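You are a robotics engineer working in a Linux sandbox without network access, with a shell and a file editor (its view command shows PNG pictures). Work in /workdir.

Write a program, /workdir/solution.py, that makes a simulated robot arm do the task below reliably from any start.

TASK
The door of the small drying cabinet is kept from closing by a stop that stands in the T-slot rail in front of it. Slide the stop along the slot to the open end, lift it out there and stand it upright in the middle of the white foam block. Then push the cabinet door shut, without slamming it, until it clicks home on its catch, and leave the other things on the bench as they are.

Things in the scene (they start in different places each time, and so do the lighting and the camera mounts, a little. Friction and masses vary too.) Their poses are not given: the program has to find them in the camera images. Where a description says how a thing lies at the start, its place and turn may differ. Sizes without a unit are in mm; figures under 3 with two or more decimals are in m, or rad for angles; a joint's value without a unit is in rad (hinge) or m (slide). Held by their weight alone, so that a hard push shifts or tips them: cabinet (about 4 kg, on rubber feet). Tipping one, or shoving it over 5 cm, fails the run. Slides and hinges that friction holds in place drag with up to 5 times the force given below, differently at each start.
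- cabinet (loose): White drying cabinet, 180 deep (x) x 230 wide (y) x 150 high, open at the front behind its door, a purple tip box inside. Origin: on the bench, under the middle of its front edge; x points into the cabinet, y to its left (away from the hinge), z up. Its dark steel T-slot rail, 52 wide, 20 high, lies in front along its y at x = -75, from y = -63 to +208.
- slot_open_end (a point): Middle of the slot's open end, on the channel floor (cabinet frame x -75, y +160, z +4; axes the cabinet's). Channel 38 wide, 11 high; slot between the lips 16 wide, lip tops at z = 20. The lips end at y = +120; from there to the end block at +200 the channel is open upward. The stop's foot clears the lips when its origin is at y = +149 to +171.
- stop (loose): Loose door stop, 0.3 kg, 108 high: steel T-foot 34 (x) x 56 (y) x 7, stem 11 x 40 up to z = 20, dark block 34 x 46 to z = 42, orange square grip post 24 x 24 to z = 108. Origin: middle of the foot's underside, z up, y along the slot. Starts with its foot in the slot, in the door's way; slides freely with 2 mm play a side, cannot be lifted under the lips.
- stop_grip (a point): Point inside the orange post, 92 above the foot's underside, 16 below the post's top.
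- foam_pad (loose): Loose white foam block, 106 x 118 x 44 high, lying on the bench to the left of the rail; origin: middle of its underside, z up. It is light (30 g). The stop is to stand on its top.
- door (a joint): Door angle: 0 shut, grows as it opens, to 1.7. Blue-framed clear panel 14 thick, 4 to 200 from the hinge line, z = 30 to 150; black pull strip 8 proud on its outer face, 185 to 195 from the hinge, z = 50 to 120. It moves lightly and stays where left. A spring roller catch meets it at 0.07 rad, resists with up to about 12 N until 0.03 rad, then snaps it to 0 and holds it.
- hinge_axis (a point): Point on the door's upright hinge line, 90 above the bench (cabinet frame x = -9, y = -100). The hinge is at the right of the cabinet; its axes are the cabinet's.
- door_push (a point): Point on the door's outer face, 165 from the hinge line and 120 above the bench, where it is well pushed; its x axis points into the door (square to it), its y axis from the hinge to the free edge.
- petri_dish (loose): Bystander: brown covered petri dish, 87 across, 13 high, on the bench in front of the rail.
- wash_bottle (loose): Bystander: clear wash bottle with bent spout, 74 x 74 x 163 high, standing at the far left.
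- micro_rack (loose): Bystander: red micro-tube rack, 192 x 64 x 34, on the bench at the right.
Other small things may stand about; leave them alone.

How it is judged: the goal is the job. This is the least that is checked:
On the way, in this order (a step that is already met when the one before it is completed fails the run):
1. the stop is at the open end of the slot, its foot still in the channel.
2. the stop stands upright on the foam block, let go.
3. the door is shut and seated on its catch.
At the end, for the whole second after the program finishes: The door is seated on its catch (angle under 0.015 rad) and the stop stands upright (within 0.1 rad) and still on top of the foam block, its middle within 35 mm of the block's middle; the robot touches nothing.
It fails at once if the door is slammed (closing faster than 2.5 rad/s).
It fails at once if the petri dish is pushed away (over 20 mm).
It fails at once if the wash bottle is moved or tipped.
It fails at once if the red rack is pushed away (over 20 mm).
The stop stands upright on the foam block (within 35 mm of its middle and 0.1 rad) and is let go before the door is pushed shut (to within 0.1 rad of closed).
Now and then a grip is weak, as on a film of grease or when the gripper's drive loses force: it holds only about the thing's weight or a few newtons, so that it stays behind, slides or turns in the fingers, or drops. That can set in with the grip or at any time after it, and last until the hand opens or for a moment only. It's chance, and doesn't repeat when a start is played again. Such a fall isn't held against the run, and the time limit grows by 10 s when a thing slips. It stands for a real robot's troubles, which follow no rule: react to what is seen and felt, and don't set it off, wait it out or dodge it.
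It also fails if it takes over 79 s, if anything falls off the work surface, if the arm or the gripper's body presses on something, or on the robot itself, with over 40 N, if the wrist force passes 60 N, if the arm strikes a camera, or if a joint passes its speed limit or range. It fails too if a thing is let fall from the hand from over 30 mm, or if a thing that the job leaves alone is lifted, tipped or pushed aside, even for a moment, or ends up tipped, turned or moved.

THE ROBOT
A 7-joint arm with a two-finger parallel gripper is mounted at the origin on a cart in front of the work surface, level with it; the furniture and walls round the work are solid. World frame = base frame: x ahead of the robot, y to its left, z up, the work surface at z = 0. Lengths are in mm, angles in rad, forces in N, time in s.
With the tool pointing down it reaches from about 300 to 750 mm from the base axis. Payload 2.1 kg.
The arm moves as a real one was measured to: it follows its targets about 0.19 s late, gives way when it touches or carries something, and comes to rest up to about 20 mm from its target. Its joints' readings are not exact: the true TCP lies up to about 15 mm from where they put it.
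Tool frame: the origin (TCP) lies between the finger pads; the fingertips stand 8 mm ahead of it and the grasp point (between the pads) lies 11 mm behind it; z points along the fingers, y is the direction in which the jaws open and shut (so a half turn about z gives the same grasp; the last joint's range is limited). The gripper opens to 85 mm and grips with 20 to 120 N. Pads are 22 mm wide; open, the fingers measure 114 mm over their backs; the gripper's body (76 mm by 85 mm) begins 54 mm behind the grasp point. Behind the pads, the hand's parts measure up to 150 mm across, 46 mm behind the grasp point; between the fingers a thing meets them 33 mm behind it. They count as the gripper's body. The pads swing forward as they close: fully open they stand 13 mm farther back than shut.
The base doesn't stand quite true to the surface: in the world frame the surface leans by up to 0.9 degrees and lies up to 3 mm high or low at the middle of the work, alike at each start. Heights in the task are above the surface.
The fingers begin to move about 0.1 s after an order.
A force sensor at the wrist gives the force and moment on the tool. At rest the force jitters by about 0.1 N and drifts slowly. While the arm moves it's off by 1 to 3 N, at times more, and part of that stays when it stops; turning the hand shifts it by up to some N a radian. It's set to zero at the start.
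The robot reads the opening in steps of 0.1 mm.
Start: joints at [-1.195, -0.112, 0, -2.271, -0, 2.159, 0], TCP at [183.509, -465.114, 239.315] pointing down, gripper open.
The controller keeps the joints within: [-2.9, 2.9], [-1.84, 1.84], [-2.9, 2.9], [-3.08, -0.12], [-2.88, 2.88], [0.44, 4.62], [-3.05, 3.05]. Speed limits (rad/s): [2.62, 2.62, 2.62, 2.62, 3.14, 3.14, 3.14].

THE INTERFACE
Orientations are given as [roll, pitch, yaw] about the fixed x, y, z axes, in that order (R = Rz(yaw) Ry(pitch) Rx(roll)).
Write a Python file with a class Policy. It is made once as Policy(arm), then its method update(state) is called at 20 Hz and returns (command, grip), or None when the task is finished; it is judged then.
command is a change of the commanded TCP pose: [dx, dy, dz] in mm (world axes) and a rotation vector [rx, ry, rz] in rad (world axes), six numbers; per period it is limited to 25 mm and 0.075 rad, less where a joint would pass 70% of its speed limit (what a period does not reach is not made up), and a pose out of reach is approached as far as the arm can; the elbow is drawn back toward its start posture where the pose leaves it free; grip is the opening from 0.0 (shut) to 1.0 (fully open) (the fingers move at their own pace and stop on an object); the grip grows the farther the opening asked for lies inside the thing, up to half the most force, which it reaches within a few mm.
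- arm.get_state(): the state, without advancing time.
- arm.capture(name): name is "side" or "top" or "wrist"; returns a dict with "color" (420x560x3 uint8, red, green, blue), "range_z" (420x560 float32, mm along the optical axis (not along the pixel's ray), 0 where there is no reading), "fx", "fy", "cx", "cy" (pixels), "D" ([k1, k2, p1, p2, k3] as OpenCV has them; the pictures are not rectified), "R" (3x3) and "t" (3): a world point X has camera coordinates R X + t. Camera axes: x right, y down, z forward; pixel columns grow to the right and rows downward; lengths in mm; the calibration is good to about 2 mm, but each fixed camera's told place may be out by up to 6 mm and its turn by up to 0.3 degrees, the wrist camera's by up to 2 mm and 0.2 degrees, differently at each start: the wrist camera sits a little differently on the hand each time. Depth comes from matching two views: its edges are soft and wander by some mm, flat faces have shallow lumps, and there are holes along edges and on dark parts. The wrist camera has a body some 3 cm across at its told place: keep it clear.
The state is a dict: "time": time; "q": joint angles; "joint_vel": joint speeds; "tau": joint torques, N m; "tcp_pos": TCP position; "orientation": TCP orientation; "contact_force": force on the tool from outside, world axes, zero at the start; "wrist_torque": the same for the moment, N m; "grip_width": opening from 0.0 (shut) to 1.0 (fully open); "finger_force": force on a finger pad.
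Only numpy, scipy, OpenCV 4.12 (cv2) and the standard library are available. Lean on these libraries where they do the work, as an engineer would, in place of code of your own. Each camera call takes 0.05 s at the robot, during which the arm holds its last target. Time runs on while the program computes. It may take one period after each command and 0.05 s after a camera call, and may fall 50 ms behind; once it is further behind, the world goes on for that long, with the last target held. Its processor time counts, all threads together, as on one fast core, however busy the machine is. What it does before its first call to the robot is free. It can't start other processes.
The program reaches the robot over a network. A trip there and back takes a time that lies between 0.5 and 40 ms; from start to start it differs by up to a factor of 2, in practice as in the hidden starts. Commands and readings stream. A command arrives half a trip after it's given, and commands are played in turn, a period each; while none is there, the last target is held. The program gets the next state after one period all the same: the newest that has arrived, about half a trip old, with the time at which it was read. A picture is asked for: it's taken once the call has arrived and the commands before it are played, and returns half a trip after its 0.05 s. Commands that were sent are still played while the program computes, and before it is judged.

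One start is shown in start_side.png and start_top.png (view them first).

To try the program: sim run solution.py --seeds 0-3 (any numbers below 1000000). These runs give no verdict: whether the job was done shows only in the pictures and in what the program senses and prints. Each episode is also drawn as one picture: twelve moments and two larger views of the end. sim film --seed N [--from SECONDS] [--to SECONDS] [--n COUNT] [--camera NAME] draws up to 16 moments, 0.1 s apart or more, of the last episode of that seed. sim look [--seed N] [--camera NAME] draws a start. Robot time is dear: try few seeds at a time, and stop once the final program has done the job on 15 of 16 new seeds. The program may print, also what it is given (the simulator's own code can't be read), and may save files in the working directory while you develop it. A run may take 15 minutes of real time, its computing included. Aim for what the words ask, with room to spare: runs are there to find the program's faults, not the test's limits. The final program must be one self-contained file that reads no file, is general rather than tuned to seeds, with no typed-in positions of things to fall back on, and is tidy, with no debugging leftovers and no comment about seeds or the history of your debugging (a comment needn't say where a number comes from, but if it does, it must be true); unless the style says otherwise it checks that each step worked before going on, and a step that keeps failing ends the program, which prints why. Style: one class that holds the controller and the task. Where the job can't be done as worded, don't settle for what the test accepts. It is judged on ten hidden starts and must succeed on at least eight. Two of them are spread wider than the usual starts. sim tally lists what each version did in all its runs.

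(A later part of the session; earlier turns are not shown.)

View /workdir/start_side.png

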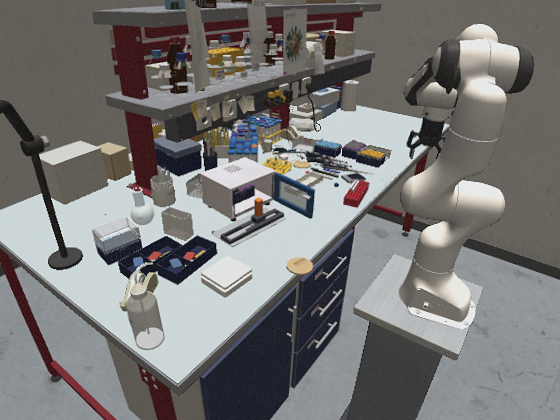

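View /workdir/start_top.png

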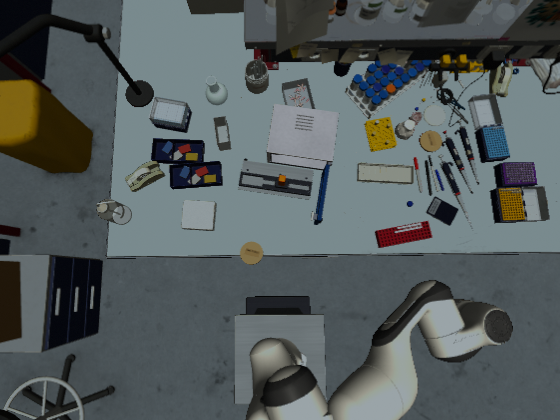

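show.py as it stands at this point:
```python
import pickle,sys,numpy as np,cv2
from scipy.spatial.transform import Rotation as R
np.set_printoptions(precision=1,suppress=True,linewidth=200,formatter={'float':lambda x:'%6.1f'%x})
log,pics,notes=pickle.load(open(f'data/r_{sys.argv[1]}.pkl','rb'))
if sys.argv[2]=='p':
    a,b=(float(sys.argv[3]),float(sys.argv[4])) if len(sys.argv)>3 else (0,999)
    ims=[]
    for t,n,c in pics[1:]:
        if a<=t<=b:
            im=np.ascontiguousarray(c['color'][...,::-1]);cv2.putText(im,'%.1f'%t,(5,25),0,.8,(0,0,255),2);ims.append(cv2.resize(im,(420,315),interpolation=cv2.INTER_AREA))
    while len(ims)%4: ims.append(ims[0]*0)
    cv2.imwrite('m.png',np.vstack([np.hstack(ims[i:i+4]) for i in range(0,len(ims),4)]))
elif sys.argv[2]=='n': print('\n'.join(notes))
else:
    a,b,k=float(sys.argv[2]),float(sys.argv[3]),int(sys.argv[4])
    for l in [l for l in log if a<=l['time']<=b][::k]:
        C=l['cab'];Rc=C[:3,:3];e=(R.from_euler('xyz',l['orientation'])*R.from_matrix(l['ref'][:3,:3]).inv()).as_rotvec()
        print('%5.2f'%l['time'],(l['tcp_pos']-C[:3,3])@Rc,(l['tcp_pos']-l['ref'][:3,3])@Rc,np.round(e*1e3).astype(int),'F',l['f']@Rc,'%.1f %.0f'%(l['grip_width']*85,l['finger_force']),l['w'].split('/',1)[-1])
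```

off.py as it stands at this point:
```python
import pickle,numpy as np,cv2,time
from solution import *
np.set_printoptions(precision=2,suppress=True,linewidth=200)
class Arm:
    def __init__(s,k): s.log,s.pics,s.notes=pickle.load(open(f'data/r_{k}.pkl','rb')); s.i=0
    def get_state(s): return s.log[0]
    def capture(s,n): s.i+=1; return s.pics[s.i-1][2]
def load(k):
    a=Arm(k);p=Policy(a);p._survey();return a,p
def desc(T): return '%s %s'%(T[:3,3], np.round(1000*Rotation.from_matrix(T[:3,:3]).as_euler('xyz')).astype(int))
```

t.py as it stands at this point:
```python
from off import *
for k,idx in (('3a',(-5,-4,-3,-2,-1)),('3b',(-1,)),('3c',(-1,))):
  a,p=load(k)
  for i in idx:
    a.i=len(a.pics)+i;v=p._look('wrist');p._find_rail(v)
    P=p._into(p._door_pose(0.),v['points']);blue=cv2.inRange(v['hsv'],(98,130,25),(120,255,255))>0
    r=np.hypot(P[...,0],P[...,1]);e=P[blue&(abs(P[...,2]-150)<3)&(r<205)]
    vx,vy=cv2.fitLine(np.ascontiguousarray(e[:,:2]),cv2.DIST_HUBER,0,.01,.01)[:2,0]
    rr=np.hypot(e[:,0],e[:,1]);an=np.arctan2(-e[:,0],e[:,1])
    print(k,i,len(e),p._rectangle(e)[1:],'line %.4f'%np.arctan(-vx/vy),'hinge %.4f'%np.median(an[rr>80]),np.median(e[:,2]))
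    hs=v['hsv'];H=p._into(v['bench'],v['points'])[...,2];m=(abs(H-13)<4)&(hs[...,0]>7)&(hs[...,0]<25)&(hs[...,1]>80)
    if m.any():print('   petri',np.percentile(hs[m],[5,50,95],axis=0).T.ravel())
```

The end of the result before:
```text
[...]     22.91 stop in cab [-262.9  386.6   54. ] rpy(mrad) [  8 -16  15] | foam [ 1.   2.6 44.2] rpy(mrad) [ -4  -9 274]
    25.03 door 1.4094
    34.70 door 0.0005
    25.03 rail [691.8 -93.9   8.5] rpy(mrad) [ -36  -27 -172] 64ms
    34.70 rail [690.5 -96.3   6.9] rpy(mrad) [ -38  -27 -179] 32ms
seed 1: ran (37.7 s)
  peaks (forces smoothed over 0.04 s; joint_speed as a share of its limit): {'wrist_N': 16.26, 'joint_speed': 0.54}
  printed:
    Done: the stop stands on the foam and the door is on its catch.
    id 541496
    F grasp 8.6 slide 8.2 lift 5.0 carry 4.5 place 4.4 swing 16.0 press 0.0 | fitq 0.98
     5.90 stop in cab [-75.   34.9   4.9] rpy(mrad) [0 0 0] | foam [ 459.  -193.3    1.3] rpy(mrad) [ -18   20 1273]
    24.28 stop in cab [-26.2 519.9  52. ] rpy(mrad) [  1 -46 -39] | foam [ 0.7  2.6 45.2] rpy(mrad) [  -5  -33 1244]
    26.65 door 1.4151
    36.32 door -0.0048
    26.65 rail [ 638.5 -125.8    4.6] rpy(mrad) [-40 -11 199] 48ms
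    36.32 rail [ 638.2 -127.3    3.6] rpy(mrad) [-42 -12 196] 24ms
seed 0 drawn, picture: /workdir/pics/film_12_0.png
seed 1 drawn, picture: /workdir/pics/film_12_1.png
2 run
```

```bash
cd /workdir; python3 show.py 227622 31.5 34 1; python3 show.py 541496 33.2 35 1;  python3 show.py 541496 8 17 3
```

View /workdir/pics/film_12_0.png

```text
31.50 [ -67.8   64.0  128.7] [ -22.8   -5.4   -0.3] [ -5   1 130] F [  -2.6    3.5    1.3] 0.0 0 swing_door
31.55 [ -63.0   65.4  128.6] [ -22.2   -4.8   -0.4] [ -5  -2 130] F [  -2.2    3.6    1.3] 0.0 0 swing_door
31.60 [ -58.5   66.7  128.5] [ -21.7   -4.2   -0.5] [ -4  -5 130] F [  -1.8    3.2    1.3] 0.0 0 swing_door
31.65 [ -54.1   67.8  128.4] [ -21.5   -3.7   -0.6] [ -4  -6 130] F [  -1.8    3.4    1.2] 0.0 0 swing_door
31.70 [ -49.9   68.7  128.4] [ -21.3   -3.3   -0.6] [ -4  -6 130] F [  -1.7    3.8    1.1] 0.0 0 swing_door
31.75 [ -45.7   69.5  128.4] [ -21.3   -3.0   -0.6] [ -3  -6 131] F [  -1.9    4.0    1.3] 0.0 0 swing_door
31.80 [ -41.7   70.2  128.3] [ -21.4   -2.6   -0.7] [ -3  -5 131] F [  -2.8    3.9    2.2] 0.0 2 swing_door
31.85 [ -40.5   70.7  128.2] [ -24.4   -2.3   -0.8] [ -1   4 130] F [  -9.5    2.6    7.6] -0.0 8 swing_door
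31.90 [ -40.7   70.7  128.8] [ -28.7   -2.4   -0.2] [  0  15 129] F [ -12.0    2.4    6.6] -0.0 4 swing_door
31.95 [ -40.3   71.0  128.6] [ -28.4   -2.2   -0.4] [  3  23 105] F [ -12.0    2.8    4.7] -0.0 7 swing_door/wait
32.00 [ -39.9   71.2  128.8] [ -27.9   -1.9   -0.2] [ 4 30 81] F [ -14.1    2.5    6.5] -0.0 6 swing_door/wait
32.05 [ -38.4   71.5  129.0] [ -26.4   -1.6   -0.0] [ 6 34 57] F [ -11.9    3.1    3.9] -0.0 5 swing_door/wait
32.10 [ -35.3   72.0  128.8] [ -23.3   -1.1   -0.2] [ 6 33 38] F [  -9.9    3.2    3.1] -0.0 4 swing_door/wait
32.15 [ -31.1   72.3  128.8] [ -19.1   -0.8   -0.2] [ 4 28 26] F [  -6.1    3.2    1.9] -0.0 1 swing_door/wait
32.20 [ -27.9   72.6  128.4] [ -16.0   -0.6   -0.6] [ 3 27 17] F [ -12.5    2.7    9.7] -0.0 11 swing_door/wait
32.25 [ -28.3   72.6  128.8] [ -15.6   -0.4   -0.2] [ 2 31  7] F [ -18.1    2.1   12.0] -0.0 7 swing_door/move
32.30 [ -28.4   72.7  128.7] [ -13.6    0.1   -0.3] [  1  31 -10] F [ -13.8    2.3    5.9] -0.0 6 swing_door/move
32.35 [ -28.4   72.7  128.8] [ -10.4    0.6   -0.2] [  1  30 -31] F [ -13.7    2.3    6.1] -0.0 7 swing_door/move
32.40 [ -28.4   72.8  128.8] [  -6.3    1.4   -0.2] [  0  29 -56] F [ -14.1    2.5    5.9] -0.0 7 swing_door/move
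32.45 [ -28.3   72.7  128.8] [  -1.6    2.1   -0.2] [ -2  27 -83] F [ -14.0    2.6    5.7] -0.0 7 swing_door/move
32.50 [ -28.3   72.6  128.8] [   3.6    2.9   -0.2] [  -4   26 -111] F [ -14.1    3.1    5.7] -0.0 7 swing_door/move
32.55 [ -28.4   72.7  128.7] [   9.0    3.9   -0.3] [  -6   24 -139] F [ -14.0    2.7    6.2] -0.0 7 swing_door/move
32.60 [ -28.5   72.7  128.7] [  14.3    4.8   -0.3] [  -8   20 -160] F [ -12.7    1.5    6.0] -0.0 6 swing_door/move
32.65 [ -28.7   72.6  128.7] [  19.3    5.5   -0.3] [ -10   13 -172] F [ -10.2    1.1    4.8] -0.0 4 swing_door/move
32.70 [ -28.9   72.4  128.5] [  23.8    6.1   -0.5] [ -12    4 -176] F [  -7.4    1.9    3.4] -0.0 3 swing_door/move
32.75 [ -29.2   72.1  128.5] [  27.5    6.5   -0.5] [ -12   -6 -172] F [  -4.3    2.8    2.1] -0.0 1 swing_door/move
32.80 [ -29.6   71.8  128.4] [  30.3    6.7   -0.6] [ -13  -18 -160] F [  -1.8    3.3    0.8] -0.0 0 swing_door/move
32.85 [ -30.6   71.5  128.5] [  31.4    6.8   -0.5] [ -13  -27 -141] F [  -0.8    3.5    0.2] 0.0 0 swing_door/move
32.90 [ -32.8   71.0  128.5] [  30.0    6.4   -0.5] [ -11  -32 -117] F [  -0.5    3.3    0.3] 0.0 0 swing_door/move
32.95 [ -35.8   70.3  128.6] [  27.0    5.7   -1.7] [ -9 -34 -90] F [  -0.3    3.3    0.2] 0.0 0 withdraw/move
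33.00 [ -39.2   69.4  128.9] [  23.5    5.0   -5.1] [ -7 -34 -68] F [  -0.9    3.1    0.2] 0.0 0 withdraw/move
33.05 [ -42.6   68.4  129.4] [  19.9    4.2  -10.1] [ -6 -33 -50] F [  -1.2    3.0    0.4] 0.0 0 withdraw/move
33.10 [ -45.7   67.5  130.2] [  16.6    3.6  -16.6] [ -4 -32 -37] F [  -1.1    3.3    0.5] 0.0 0 withdraw/move
33.15 [ -48.1   67.0  131.6] [  13.9    3.3  -23.7] [ -3 -31 -28] F [  -0.9    3.4    0.2] 0.0 0 withdraw/move
33.20 [ -49.6   66.8  134.1] [  12.2    3.5  -30.7] [ -3 -32 -21] F [  -0.7    3.3   -0.2] 0.0 0 withdraw/move
33.25 [ -50.4   66.9  137.7] [  11.2    4.0  -37.0] [ -2 -36 -16] F [  -0.6    3.4   -0.3] 0.0 0 withdraw/move
33.30 [ -51.1   67.0  142.3] [  10.2    4.4  -42.6] [ -1 -37 -12] F [  -0.6    3.6   -0.3] 0.0 0 withdraw/move
33.35 [ -51.9   67.1  148.2] [   9.1    4.9  -46.6] [ -1 -36  -8] F [  -0.3    3.2   -0.3] 0.0 0 withdraw/move
33.40 [ -52.8   67.0  155.4] [   8.0    5.1  -48.8] [  0 -34  -6] F [  -0.4    3.1   -0.2] 0.0 0 withdraw/move
33.45 [ -54.0   66.7  163.8] [   6.5    5.1  -48.9] [  0 -32  -4] F [  -1.2    3.6   -0.2] 0.0 0 withdraw/move
33.50 [ -55.3   66.2  173.3] [   5.0    4.8  -46.7] [  0 -31  -2] F [  -1.3    4.0    0.0] 0.0 0 withdraw/move
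33.55 [ -56.6   65.6  183.5] [   3.6    4.4  -42.1] [  0 -29  -1] F [  -1.1    3.3    0.3] 0.0 0 withdraw/move
33.60 [ -57.7   64.9  194.0] [   2.4    3.9  -35.2] [  0 -28  -1] F [  -0.7    2.9    0.4] 0.0 0 withdraw/move
33.65 [ -58.6   64.3  204.5] [   1.4    3.3  -26.0] [  0 -27   0] F [  -0.1    3.1    0.7] 0.0 0 withdraw/move
33.70 [ -59.4   63.7  214.3] [  -0.6    4.3  -16.1] [ -2 -34   5] F [  -0.3    3.3    1.3] 0.0 0 inspect_door/hover/travel/move
33.75 [ -60.2   63.1  222.8] [  -4.7    8.1   -7.4] [ -6 -54  18] F [  -0.6    3.2    1.1] 0.0 0 inspect_door/hover/travel/move
33.80 [ -61.0   62.6  229.7] [ -10.4   14.2   -0.1] [-12 -84  37] F [  -0.3    2.8    1.4] 0.0 0 inspect_door/hover/travel/move
33.85 [ -62.1   62.0  234.2] [ -17.5   21.7    4.9] [ -19 -119   61] F [  -0.4    2.8    2.1] 0.0 0 inspect_door/hover/travel/move
33.90 [ -63.5   60.8  236.4] [ -25.6   29.6    7.5] [ -26 -152   84] F [  -1.0    3.1    1.9] 0.0 0 inspect_door/hover/travel/move
33.95 [ -65.1   58.4  236.7] [ -34.1   36.6    8.4] [ -32 -178  105] F [  -1.7    3.6    1.5] 0.0 0 inspect_door/hover/travel/move
34.00 [ -66.5   54.4  236.5] [ -42.2   41.7    8.6] [ -36 -194  121] F [  -2.0    3.8    1.3] 0.0 0 inspect_door/hover/travel/move
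33.22 [ -67.3   70.5  132.3] [ -29.5   -0.2    3.3] [ -8   9 129] F [   0.5   -0.3    1.3] 0.0 0 swing_door
33.27 [ -62.9   71.8  132.0] [ -29.3    0.5    3.0] [ -7  10 129] F [   1.2   -0.7    1.4] 0.0 0 swing_door
33.32 [ -58.6   72.9  131.7] [ -29.0    1.0    2.7] [ -7  11 130] F [   1.3   -0.8    1.3] 0.0 0 swing_door
33.37 [ -54.2   73.8  131.3] [ -28.8    1.4    2.3] [ -7  12 130] F [   0.7   -0.5    1.0] 0.0 0 swing_door
33.42 [ -49.8   74.4  130.9] [ -28.5    1.7    1.9] [ -6  13 131] F [   0.6   -0.1    0.5] 0.0 0 swing_door
33.47 [ -45.4   74.8  130.5] [ -28.3    1.9    1.5] [ -6  14 131] F [   1.0    0.0    0.6] 0.0 0 swing_door
33.52 [ -41.0   75.1  130.2] [ -28.0    2.0    1.2] [ -6  14 131] F [   0.9   -0.2    0.8] 0.0 0 swing_door
33.57 [ -37.1   75.5  129.7] [ -24.2    2.3    0.7] [ -5  15 107] F [  -6.0    1.3    6.2] 0.0 7 swing_door/wait
33.62 [ -34.4   75.8  129.5] [ -21.4    2.7    0.5] [-5 16 83] F [  -9.2    2.5    8.3] 0.0 4 swing_door/wait
33.67 [ -31.7   76.4  129.5] [ -18.7    3.3    0.5] [-4 16 60] F [  -5.5    1.8    5.0] 0.0 3 swing_door/wait
33.72 [ -28.7   76.9  129.6] [ -15.8    3.8    0.6] [-4 15 40] F [  -2.9    1.1    3.3] 0.0 1 swing_door/wait
33.77 [ -25.4   77.1  129.8] [ -12.4    4.0    0.8] [-3 13 27] F [  -2.0   -0.1    2.3] 0.0 4 swing_door/wait
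33.82 [ -25.0   77.0  129.3] [ -12.0    3.9    0.3] [-2 16 19] F [  -8.2    1.8    7.8] 0.0 8 swing_door/wait
33.87 [ -25.0   77.1  129.6] [ -11.4    4.1    0.6] [-1 16 10] F [ -11.8    3.4   10.2] 0.0 6 swing_door/move
33.92 [ -25.0   77.1  129.6] [  -9.3    4.4    0.6] [ 1 15 -6] F [ -10.5    2.9    7.9] 0.0 6 swing_door/move
33.97 [ -25.1   77.1  129.5] [  -6.2    5.0    0.5] [  1  15 -26] F [ -10.5    3.1    7.9] 0.0 6 swing_door/move
34.02 [ -25.1   77.0  129.5] [  -2.2    5.6    0.5] [  2  14 -50] F [ -10.4    3.2    7.9] 0.0 6 swing_door/move
34.07 [ -25.0   77.1  129.5] [   2.4    6.5    0.5] [  2  13 -78] F [ -10.4    3.2    7.9] 0.0 6 swing_door/move
34.12 [ -25.1   77.1  129.6] [   7.5    7.3    0.6] [   2   12 -106] F [ -10.4    3.2    7.7] 0.0 6 swing_door/move
34.17 [ -25.1   76.9  129.6] [  12.7    8.0    0.6] [   0   10 -129] F [  -9.2    3.6    6.7] 0.0 5 swing_door/move
34.22 [ -25.4   76.7  129.6] [  17.8    8.7    0.6] [  -1    9 -146] F [  -6.4    3.3    4.9] 0.0 3 swing_door/move
34.27 [ -25.6   76.3  129.7] [  22.6    9.2    0.7] [   0    7 -156] F [  -3.1    2.6    2.7] 0.0 1 swing_door/move
34.32 [ -25.9   75.1  129.6] [  27.0    8.8    0.6] [   2    3 -161] F [  -0.1    1.4    1.0] 0.0 0 swing_door/move
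34.37 [ -26.4   72.5  129.8] [  30.4    6.9    0.8] [   4   -3 -160] F [   1.6   -0.2    0.5] 0.0 0 swing_door/move
34.42 [ -28.2   69.0  129.8] [  31.8    3.9    0.8] [   6   -7 -153] F [   2.1   -0.5    0.1] 0.0 0 swing_door/move
34.47 [ -31.0   65.1  129.8] [  31.0    0.4    0.8] [   7  -11 -139] F [   2.0   -0.7   -0.2] 0.0 0 swing_door/move
34.52 [ -34.5   61.4  129.7] [  28.3   -3.2    0.7] [   8  -14 -117] F [   2.3   -1.1    0.5] 0.0 0 swing_door/move
34.57 [ -38.3   58.0  129.7] [  24.5   -6.5   -0.6] [  7 -17 -94] F [   2.1   -1.3    0.8] 0.0 0 withdraw/move
34.62 [ -42.0   55.4  129.8] [  20.7   -9.0   -4.3] [  6 -19 -74] F [   1.4   -1.3    0.9] 0.0 0 withdraw/move
34.67 [ -45.4   53.6  129.9] [  17.3  -10.5  -10.0] [  4 -21 -57] F [   1.0   -1.4    0.6] 0.0 0 withdraw/move
34.72 [ -48.2   52.8  130.1] [  14.4  -11.1  -17.2] [  2 -22 -45] F [   0.9   -1.6    0.1] 0.0 0 withdraw/move
34.77 [ -50.1   52.8  130.9] [  12.4  -10.7  -25.3] [ -1 -23 -36] F [   1.0   -1.6   -0.1] 0.0 0 withdraw/move
34.82 [ -51.4   53.8  132.4] [  11.0   -9.4  -33.4] [ -2 -24 -30] F [   1.1   -1.3   -0.3] 0.0 0 withdraw/move
34.87 [ -52.2   55.5  135.1] [  10.1   -7.2  -41.0] [ -1 -22 -25] F [   1.3   -1.1   -0.8] 0.0 0 withdraw/move
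34.92 [ -52.6   57.5  139.3] [   9.5   -4.8  -47.2] [  1 -21 -21] F [   1.4   -1.0   -0.9] 0.0 0 withdraw/move
34.97 [ -53.1   59.3  145.2] [   9.0   -2.6  -51.6] [  4 -20 -17] F [   1.5   -0.9   -0.3] 0.0 0 withdraw/move
 8.04 [ -77.2   34.5  141.7] [  -1.9   -2.2   16.3] [-1 -2  7] F [   0.2   -0.1    0.4] 56.0 0 grasp/move
 8.19 [ -79.4   35.5  137.3] [  -3.8   -2.4   23.7] [-2 -4  2] F [   0.2    0.2    0.4] 56.0 0 grasp/move
 8.34 [ -81.0   36.5  128.8] [  -5.3   -2.7   27.3] [-2 -5 -1] F [  -0.2   -0.1    0.6] 56.0 0 grasp/move
 8.49 [ -81.5   37.1  116.0] [  -5.6   -3.2   25.2] [-2 -4 -3] F [   0.1    0.1   -0.1] 56.0 0 grasp/move
 8.64 [ -80.8   38.0  101.8] [  -4.8   -3.0   18.6] [-2 -2 -3] F [  -0.1    0.1   -0.1] 56.0 0 grasp/move
 8.79 [ -80.2   39.7   89.2] [  -4.1   -1.6    8.9] [-2  0 -3] F [   0.3   -0.2   -0.4] 56.0 0 grasp/move
 8.94 [ -79.8   41.2   81.1] [  -3.7   -0.1    0.9] [-1  2 -2] F [  -0.2   -0.2   -0.5] 56.0 0 grasp/settle/wait
 9.09 [ -79.5   42.0   78.9] [  -3.4    0.7   -1.4] [-1  2  0] F [   0.1   -0.2   -0.4] 56.0 0 grasp/settle/wait
 9.24 [ -77.8   41.9   80.0] [  -1.7    0.6   -0.3] [-1 -1  0] F [   0.1    0.0    0.2] 56.0 0 grasp/wait
 9.39 [ -76.0   41.4   81.3] [   0.1    0.1    1.1] [-1 -5  1] F [  -0.3    0.1   -0.1] 52.5 0 grasp/wait
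 9.54 [ -75.1   41.1   81.9] [   1.0   -0.2    1.7] [-2 -6  1] F [  -0.0    0.1   -0.1] 30.4 0 grasp/wait
 9.69 [ -74.4   41.0   82.2] [   1.7   -0.3    1.9] [-2 -7  1] F [  -0.3   -0.0    2.3] 23.2 59 grasp/wait
 9.84 [ -74.4   41.0   82.1] [   1.7   -0.3    1.9] [-2 -7  1] F [  -0.4    0.0    1.3] 23.2 59 grasp/wait
10.13 [ -73.7   35.3   82.6] [   1.7   -1.2    1.9] [-2 -7  1] F [  -0.5    0.1    1.2] 23.2 59 slide_to_open_end/move
10.28 [ -73.7   35.3   82.6] [   1.6   -5.5    1.8] [-2 -7  1] F [  -0.4   -0.0    1.5] 23.2 59 slide_to_open_end/move
10.43 [ -73.6   35.6   82.6] [   1.6  -12.5    1.5] [-3 -6 -1] F [  -0.6   -0.9    1.9] 23.2 59 slide_to_open_end/move
10.58 [ -72.5   38.3   82.6] [   2.5  -19.0    1.2] [-2 -6 -3] F [  -0.3   -1.2    1.5] 23.2 59 slide_to_open_end/move
10.73 [ -71.8   42.8   82.6] [   3.1  -25.2    0.9] [-3 -1 -3] F [  -3.5   -3.0    6.8] 23.2 60 slide_to_open_end/move
10.88 [ -71.3   49.7   82.8] [   3.5  -29.4    0.7] [-5  2 -4] F [  -3.1   -2.9    6.4] 23.2 60 slide_to_open_end/move
11.03 [ -70.7   63.2   83.0] [   3.9  -26.7    0.7] [-2  6 -4] F [  -1.2   -2.4    4.6] 23.2 60 slide_to_open_end/move
11.18 [ -70.2   79.9   83.5] [   4.3  -19.8    0.8] [ 0 10 -2] F [   0.1   -1.0    2.8] 23.2 60 slide_to_open_end/move
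11.33 [ -71.4   94.3   84.0] [   3.0  -13.4    1.0] [ 2 14 -1] F [   0.5   -0.3    2.4] 23.2 60 slide_to_open_end/move
11.48 [ -72.6  103.9   84.1] [   1.7   -9.2    1.0] [ 2 12  0] F [   1.0   -1.1    0.9] 23.2 60 slide_to_open_end/move
11.63 [ -72.8  109.3   84.2] [   1.4   -5.7    1.0] [1 5 0] F [   1.1   -1.0    1.5] 23.2 60 slide_to_open_end/move
11.78 [ -73.1  111.9   84.2] [   1.2   -3.1    1.0] [0 0 0] F [   1.8   -1.3    1.2] 23.2 59 slide_to_open_end/settle/wait
11.93 [ -73.3  112.4   84.2] [   1.0   -2.6    1.1] [ 0 -3  0] F [   1.9   -1.6    1.4] 23.2 59 slide_to_open_end/settle/wait
12.08 [ -73.3  112.4   84.3] [   1.0   -2.6    1.1] [ 0 -4  0] F [   2.2   -1.9    1.4] 23.2 59 slide_to_open_end/settle
12.23 [ -73.2  112.7   84.3] [   1.0   -2.3    1.1] [ 0 -4  0] F [   1.8   -1.7    1.8] 23.2 59 slide_to_open_end/settle
12.45 [ -76.4  111.8   82.6] [   1.0   -2.4    1.1] [ 0 -4  0] F [   1.6   -1.8    2.3] 23.2 59 slide_to_open_end/move
12.60 [ -76.3  112.5   82.6] [   0.6   -7.2    0.9] [ 0 -4  0] F [   1.5   -1.6    2.6] 23.2 59 slide_to_open_end/move
12.75 [ -76.2  114.8   82.7] [   0.2  -13.5    0.6] [-1 -4 -1] F [   1.0   -2.0    2.9] 23.2 59 slide_to_open_end/move
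12.90 [ -75.8  120.8   82.8] [  -0.1  -17.4    0.4] [-1 -3 -1] F [   1.6   -1.7    2.5] 23.2 59 slide_to_open_end/move
13.05 [ -75.3  130.1   83.0] [  -0.2  -17.8    0.3] [-1 -3 -1] F [   0.7   -1.8    2.8] 23.2 59 slide_to_open_end/move
13.20 [ -74.7  140.7   83.2] [  -0.2  -14.8    0.2] [-1 -2 -1] F [   0.6   -1.0    2.6] 23.2 59 slide_to_open_end/move
13.35 [ -74.2  150.2   83.4] [  -0.0   -9.5    0.3] [ 0 -1 -1] F [   1.2   -1.0    1.9] 23.2 59 slide_to_open_end/move
13.50 [ -74.0  156.6   83.5] [   0.2   -3.4    0.4] [ 0 -1 -1] F [   0.7   -1.0    1.8] 23.2 59 slide_to_open_end/settle/wait
13.65 [ -73.8  158.8   83.6] [   0.4   -1.2    0.5] [ 0 -1  0] F [   1.0   -1.1    1.5] 23.2 59 slide_to_open_end/settle/wait
13.87 [ -76.0  158.5   82.6] [   0.3   -1.2   -0.5] [ 0 -1 -1] F [   1.1   -0.9    1.4] 23.2 59 lift/move
14.02 [ -76.0  158.6   82.6] [   0.2   -1.0   -4.0] [ 0 -1  0] F [   1.0   -1.0    0.9] 23.2 59 lift/move
14.17 [ -75.9  158.7   82.7] [   0.2   -0.8   -7.5] [ 0 -1  0] F [   1.3   -1.1   -0.6] 23.2 59 lift/move
14.32 [ -75.9  159.6   82.8] [   0.3    0.1   -8.4] [ 0 -1  1] F [   1.5   -0.6   -2.7] 23.2 59 lift/settle/wait
14.47 [ -75.8  160.8   83.1] [   0.3    1.4   -8.1] [ 0 -1  2] F [   1.7   -0.2   -3.8] 23.2 59 lift/settle/wait
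14.62 [ -75.8  161.4   84.0] [   0.4    1.9   -7.1] [ 0 -1  2] F [   1.9    0.0   -3.8] 23.2 59 lift/settle
14.77 [ -75.8  161.4   85.6] [   0.4    1.9   -5.5] [ 0 -1  2] F [   2.1    0.0   -3.8] 23.2 59 lift/settle
14.92 [ -75.7  161.3   87.6] [   0.4    1.8   -3.8] [ 0 -1  2] F [   2.0    0.2   -3.7] 23.2 59 lift/move
15.14 [ -75.8  161.1   89.6] [   0.3    1.7   -5.8] [ 0 -1  1] F [   2.1   -0.2   -3.6] 23.2 59 lift/move
15.29 [ -75.8  160.8   90.6] [   0.1    1.7  -11.3] [-1 -2  1] F [   2.5    0.2   -4.2] 23.2 59 lift/move
15.44 [ -75.9  160.1   94.0] [  -0.1    1.1  -14.9] [-1 -2  0] F [   2.7   -0.1   -3.9] 23.2 59 lift/move
15.59 [ -76.4  159.1  100.1] [  -0.7    0.3  -13.8] [-3  2 -2] F [   1.1    0.2   -3.7] 23.2 59 lift/move
15.74 [ -80.1  158.6  105.9] [  -4.4   -0.2   -9.2] [-5 13 -3] F [  -0.2    0.4   -3.8] 23.2 59 lift/wait
15.89 [ -80.3  158.2  110.6] [  -4.7   -0.6   -4.5] [-6 12 -4] F [  -0.3   -0.0   -3.4] 23.2 59 lift/wait
16.04 [ -79.6  158.0  112.4] [  -4.1   -0.7   -7.0] [-6  9 -4] F [  -0.2   -0.0   -3.3] 23.2 59 carry/move
16.19 [ -79.0  157.9  113.2] [  -3.6   -0.5  -15.6] [-6  7 -4] F [  -0.5    0.0   -3.8] 23.2 59 carry/move
16.34 [ -76.8  157.3  118.2] [  -1.6   -0.8  -20.1] [-6  3 -4] F [  -0.1    0.2   -3.8] 23.2 59 carry/move
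16.49 [ -74.4  156.5  128.5] [   0.7   -1.4  -14.0] [-7 -1 -4] F [  -0.2    0.2   -3.6] 23.2 59 carry/move
16.64 [ -73.2  156.1  139.5] [   1.4   -6.1   -3.2] [-8 -4 -4] F [   0.1    0.1   -2.9] 23.2 59 carry/move
16.79 [ -73.2  157.3  145.0] [  -0.2  -16.7    2.1] [-8 -5 -4] F [  -0.1   -0.1   -2.9] 23.2 59 carry/move
16.94 [ -72.9  163.2  145.5] [  -2.3  -28.6    2.1] [-5 -1  2] F [   0.1   -0.7   -3.0] 23.2 59 carry/move
```

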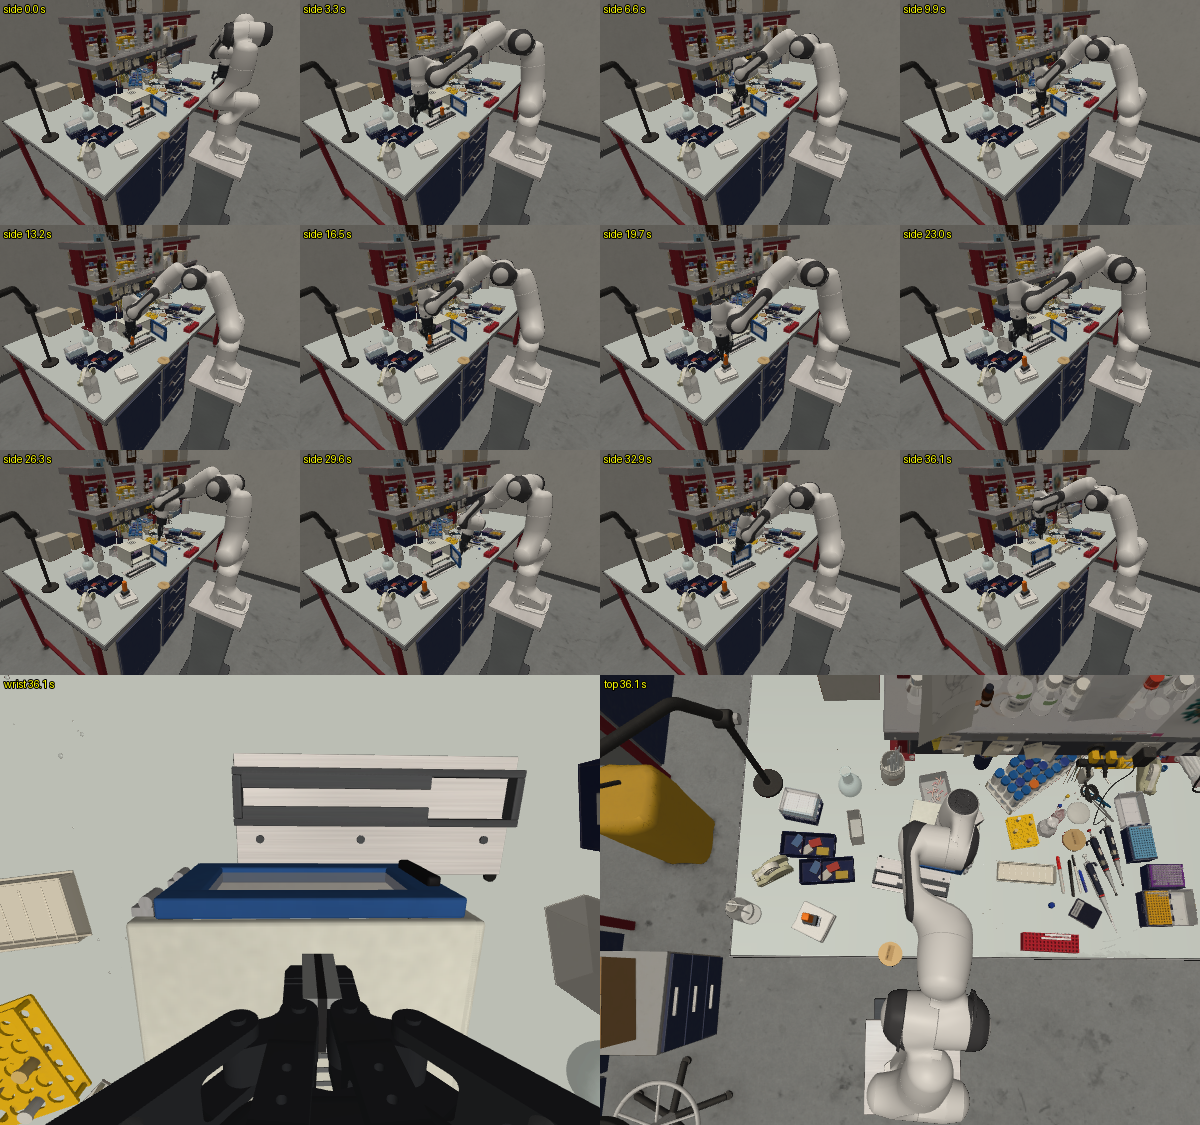

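```bash
cd /workdir; cat > t.py <<'E'
from off import *
a,p=load(227622);a.i=1;v=p._look('top');P=v['points']
for z0,z1 in((180,280),(280,380),(380,480),(480,600),(600,800)):
    m=(P[...,2]>z0)&(P[...,2]<z1)&(abs(P[...,1])<300)&(P[...,0]>600)
    if m.sum()>10: print(z0,z1,np.percentile(P[m][:,0],[0.5,5]))
E
python3 t.py
cat > x3.py <<'E'

class Policy(Policy):
    dropped=None
    def inject(s,r):
        if s.dropped is None and 'carry' in s.where() and norm((s._tcp()[:3,3]-s.foam[:3,3])[:2])<DROP_AT: s.dropped=s.state['time']; print('inject',s.dropped)
        if s.dropped is not None and s.state['time']<s.dropped+0.17: return r[0],0.45
        return r
    def _swing_door(s,angle):
        if not STUCK:
            yield from super()._swing_door(angle); return
        angle+=.16
        yield from s._travel(s._push_pose(angle)); yield from s._move(s._push_pose(angle),120.)
        while angle>0.04:
            angle-=min(.48,.1+1.5*max(angle-.17,0))*PERIOD; s.ref=s._push_pose(angle); yield
        yield from s._wait(.4)
        yield from s._move(s._push_pose(.2),120.)
E
(cat solution.py harness.py x3.py; echo "DROP_AT=240;STUCK=True;VERBOSE=True") > dev1.py; sim run dev1.py --seeds 4-5
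```

```text
180 280 [975.6  978.28]
280 380 [952.54 956.15]
380 480 [903.2  940.81]
480 600 [897.81 904.19]
600 800 [902.14 904.3 ]
seed 4: ran (30.82 s)
  peaks (forces smoothed over 0.04 s; joint_speed as a share of its limit): {'wrist_N': 4.43, 'joint_speed': 0.41}
  printed:
    inject 17.3917
    17.9 s: the stop is not between the fingers.
    23.0 s: there is no room for the hand around the stop.
    25.2 s: there is no room for the hand around the stop.
    27.3 s: there is no room for the hand around the stop.
    29.4 s: there is no room for the hand around the stop.
    Giving up: the stop was not stood on the foam in 5 tries.
    id 892064
     0.00 cabinet [706.7 -45.2  -7.9] rpy(mrad) [ -9  -2 -33]
     0.00 foam block [499.9 419.7 -12.2] rpy(mrad) [  -7   -6 -549]
     3.68 foam block [524.3 414.5  -2.2] rpy(mrad) [   6  -41 -492]
     5.75 rail [634.2 -54.    5.1] rpy(mrad) [-32 -25 -14] 44ms
     5.75 stop in cab [-74.   54.4   4.6] rpy(mrad) [0 0 0] | foam [ 227.3 -346.8    1.1] rpy(mrad) [-18  13 478]
    10.24 held [ -2.3  -0.  -77.2] rpy(mrad) [ 0 10  0] shift 2.6 cab [-78.3  57.1   4.5] w 23.2 ff 59
    10.24 rail [632.8 -47.    4.4] rpy(mrad) [-26 -25  -4] 67ms
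    10.24 held [ -2.3  -0.  -77.2] rpy(mrad) [ 0 11  0] shift 0.1 cab [-76.3  50.8   4.7] w 23.2 ff 59
    12.08 rail [635.3 -45.6   5.4] rpy(mrad) [-24 -27  -3] 48ms
    12.08 held [ -2.4   0.  -77.2] rpy(mrad) [ 0 11  0] shift 0.1 cab [-77.3 111.4   4.7] w 23.2 ff 60
    13.50 rail [637.4 -44.9   6.1] rpy(mrad) [-23 -29  -2] 64ms
    13.50 held [ -2.5   0.  -77.2] rpy(mrad) [ 0 12  0] shift 0.1 cab [-77.2 158.6   4.7] w 23.2 ff 60
    14.97 held [ -2.5   0.  -77.2] rpy(mrad) [ 0 12  0] shift 0.0 cab [-74.7 160.   10.4] w 23.2 ff 59
    20.69 foam block [516.7 422.8  -2.5] rpy(mrad) [   6  -42 -564]
    23.02 stop in cab [-90.8 328.9  32.6] rpy(mrad) [-3075  1437 -1833] | foam [ 100.4 -100.4   27.6] rpy(mrad) [-3133  1429 -1329]
    24.10 foam block [517.2 423.   -2.2] rpy(mrad) [   7  -42 -582]
    25.17 stop in cab [-97.5 331.7  32.6] rpy(mrad) [-2886  1430 -1771] | foam [  94.7 -100.2   27.4] rpy(mrad) [-2949  1422 -1254]
    26.23 foam block [517.2 423.4  -2.1] rpy(mrad) [   7  -43 -578]
    27.31 stop in cab [-93.4 330.2  32.6] rpy(mrad) [-2750  1422 -1544] | foam [  98.7 -100.    27.1] rpy(mrad) [-2824  1417 -1041]
    28.38 foam block [517.6 422.7  -2.1] rpy(mrad) [   7  -43 -593]
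    29.44 stop in cab [-92.5 329.7  32.6] rpy(mrad) [-2831  1427 -1612] | foam [100.5 -98.3  27.1] rpy(mrad) [-2902  1421 -1092]
    F grasp 8.1 slide 4.9 lift 3.3 carry 3.7 place 0.0 swing 0.0 press 0.0 | fitq 0.98
    weak ff 17.5417 17.8417
     5.75 stop in cab [-74.   54.4   4.6] rpy(mrad) [0 0 0] | foam [ 227.3 -346.8    1.1] rpy(mrad) [-18  13 478]
    29.44 stop in cab [-92.5 329.7  32.6] rpy(mrad) [-2831  1427 -1612] | foam [100.5 -98.3  27.1] rpy(mrad) [-2902  1421 -1092]
    12.08 rail [635.3 -45.6   5.4] rpy(mrad) [-24 -27  -3] 48ms
    13.50 rail [637.4 -44.9   6.1] rpy(mrad) [-23 -29  -2] 64ms
seed 5: ran (30.15 s, 0.06 s of it while the program computed)
  peaks (forces smoothed over 0.04 s; joint_speed as a share of its limit): {'wrist_N': 6.1, 'joint_speed': 0.32}
  printed:
    inject 16.775
    17.3 s: the stop is not between the fingers.
    22.3 s: there is no room for the hand around the stop.
    24.4 s: there is no room for the hand around the stop.
    26.6 s: there is no room for the hand around the stop.
    28.7 s: there is no room for the hand around the stop.
    Giving up: the stop was not stood on the foam in 5 tries.
    id 290645
     0.00 cabinet [ 730.6 -149.     2.9] rpy(mrad) [ -9  -4 -99]
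     0.00 foam block [466.9 292.3  -2.2] rpy(mrad) [    1   -10 -1343]
     3.27 foam block [484.7 288.2   1.2] rpy(mrad) [   27   -25 -1280]
     5.29 rail [ 650.2 -153.5    8. ] rpy(mrad) [-33 -22 -68] 44ms
     5.29 stop in cab [-75.2  36.2   3.6] rpy(mrad) [0 0 0] | foam [410.2 -25.9  -2. ] rpy(mrad) [ -19   13 1212]
     9.28 held [ -3.8   0.  -78.3] rpy(mrad) [ 0 19  0] shift 4.4 cab [-77.3  34.9   2.9] w 23.2 ff 60
     9.28 rail [ 649.7 -147.6   11.1] rpy(mrad) [-27 -51 -61] 64ms
     9.28 held [ -3.9   0.  -78.3] rpy(mrad) [ 0 21  0] shift 0.1 cab [-76.4  29.7   1.6] w 23.2 ff 60
    11.57 rail [ 652.2 -145.6    8. ] rpy(mrad) [-26 -24 -59] 44ms
    11.57 held [ -3.3   0.  -78.3] rpy(mrad) [ 0 13  0] shift 0.6 cab [-77.1 111.2   4.8] w 23.2 ff 59
    12.98 rail [ 654.2 -145.6    8.8] rpy(mrad) [-25 -26 -58] 56ms
    12.98 held [ -3.5   0.  -78.3] rpy(mrad) [ 0 16  0] shift 0.2 cab [-77.4 157.8   4.3] w 23.2 ff 59
    14.40 held [ -3.5   0.  -78.3] rpy(mrad) [ 0 15  0] shift 0.0 cab [-74.3 160.6  11.2] w 23.2 ff 59
    20.02 foam block [477.4 309.    0.2] rpy(mrad) [   33   -20 -1509]
    22.31 stop in cab [-142.5  323.3   35.4] rpy(mrad) [-3082  1425  -383] | foam [126.4  45.9  28.1] rpy(mrad) [3117 1430  985]
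    23.38 foam block [477.3 309.1   0.8] rpy(mrad) [   34   -19 -1505]
    24.44 stop in cab [-141.2  324.3   35.6] rpy(mrad) [3083 1422 -486] | foam [125.8  46.8  27.9] rpy(mrad) [2989 1425  868]
    25.51 foam block [477.3 309.5   0.8] rpy(mrad) [   33   -19 -1508]
    26.58 stop in cab [-141.2  324.6   35.3] rpy(mrad) [2982 1422 -582] | foam [125.8  47.2  27.5] rpy(mrad) [2890 1424  777]
    27.65 foam block [477.8 309.5   0.9] rpy(mrad) [   33   -19 -1503]
    28.72 stop in cab [-141.1  324.7   35.6] rpy(mrad) [3139 1421 -423] | foam [125.9  46.1  27.8] rpy(mrad) [3046 1425  929]
    F grasp 9.1 slide 6.2 lift 3.9 carry 4.2 place 0.0 swing 0.0 press 0.0 | fitq 0.98
    weak ff 16.925 17.225
     5.29 stop in cab [-75.2  36.2   3.6] rpy(mrad) [0 0 0] | foam [410.2 -25.9  -2. ] rpy(mrad) [ -19   13 1212]
    28.72 stop in cab [-141.1  324.7   35.6] rpy(mrad) [3139 1421 -423] | foam [125.9  46.1  27.8] rpy(mrad) [3046 1425  929]
    11.57 rail [ 652.2 -145.6    8. ] rpy(mrad) [-26 -24 -59] 44ms
    12.98 rail [ 654.2 -145.6    8.8] rpy(mrad) [-25 -26 -58] 56ms
seed 4 drawn, picture: /workdir/pics/film_14_4.png
seed 5 drawn, picture: /workdir/pics/film_14_5.png
2 run
```

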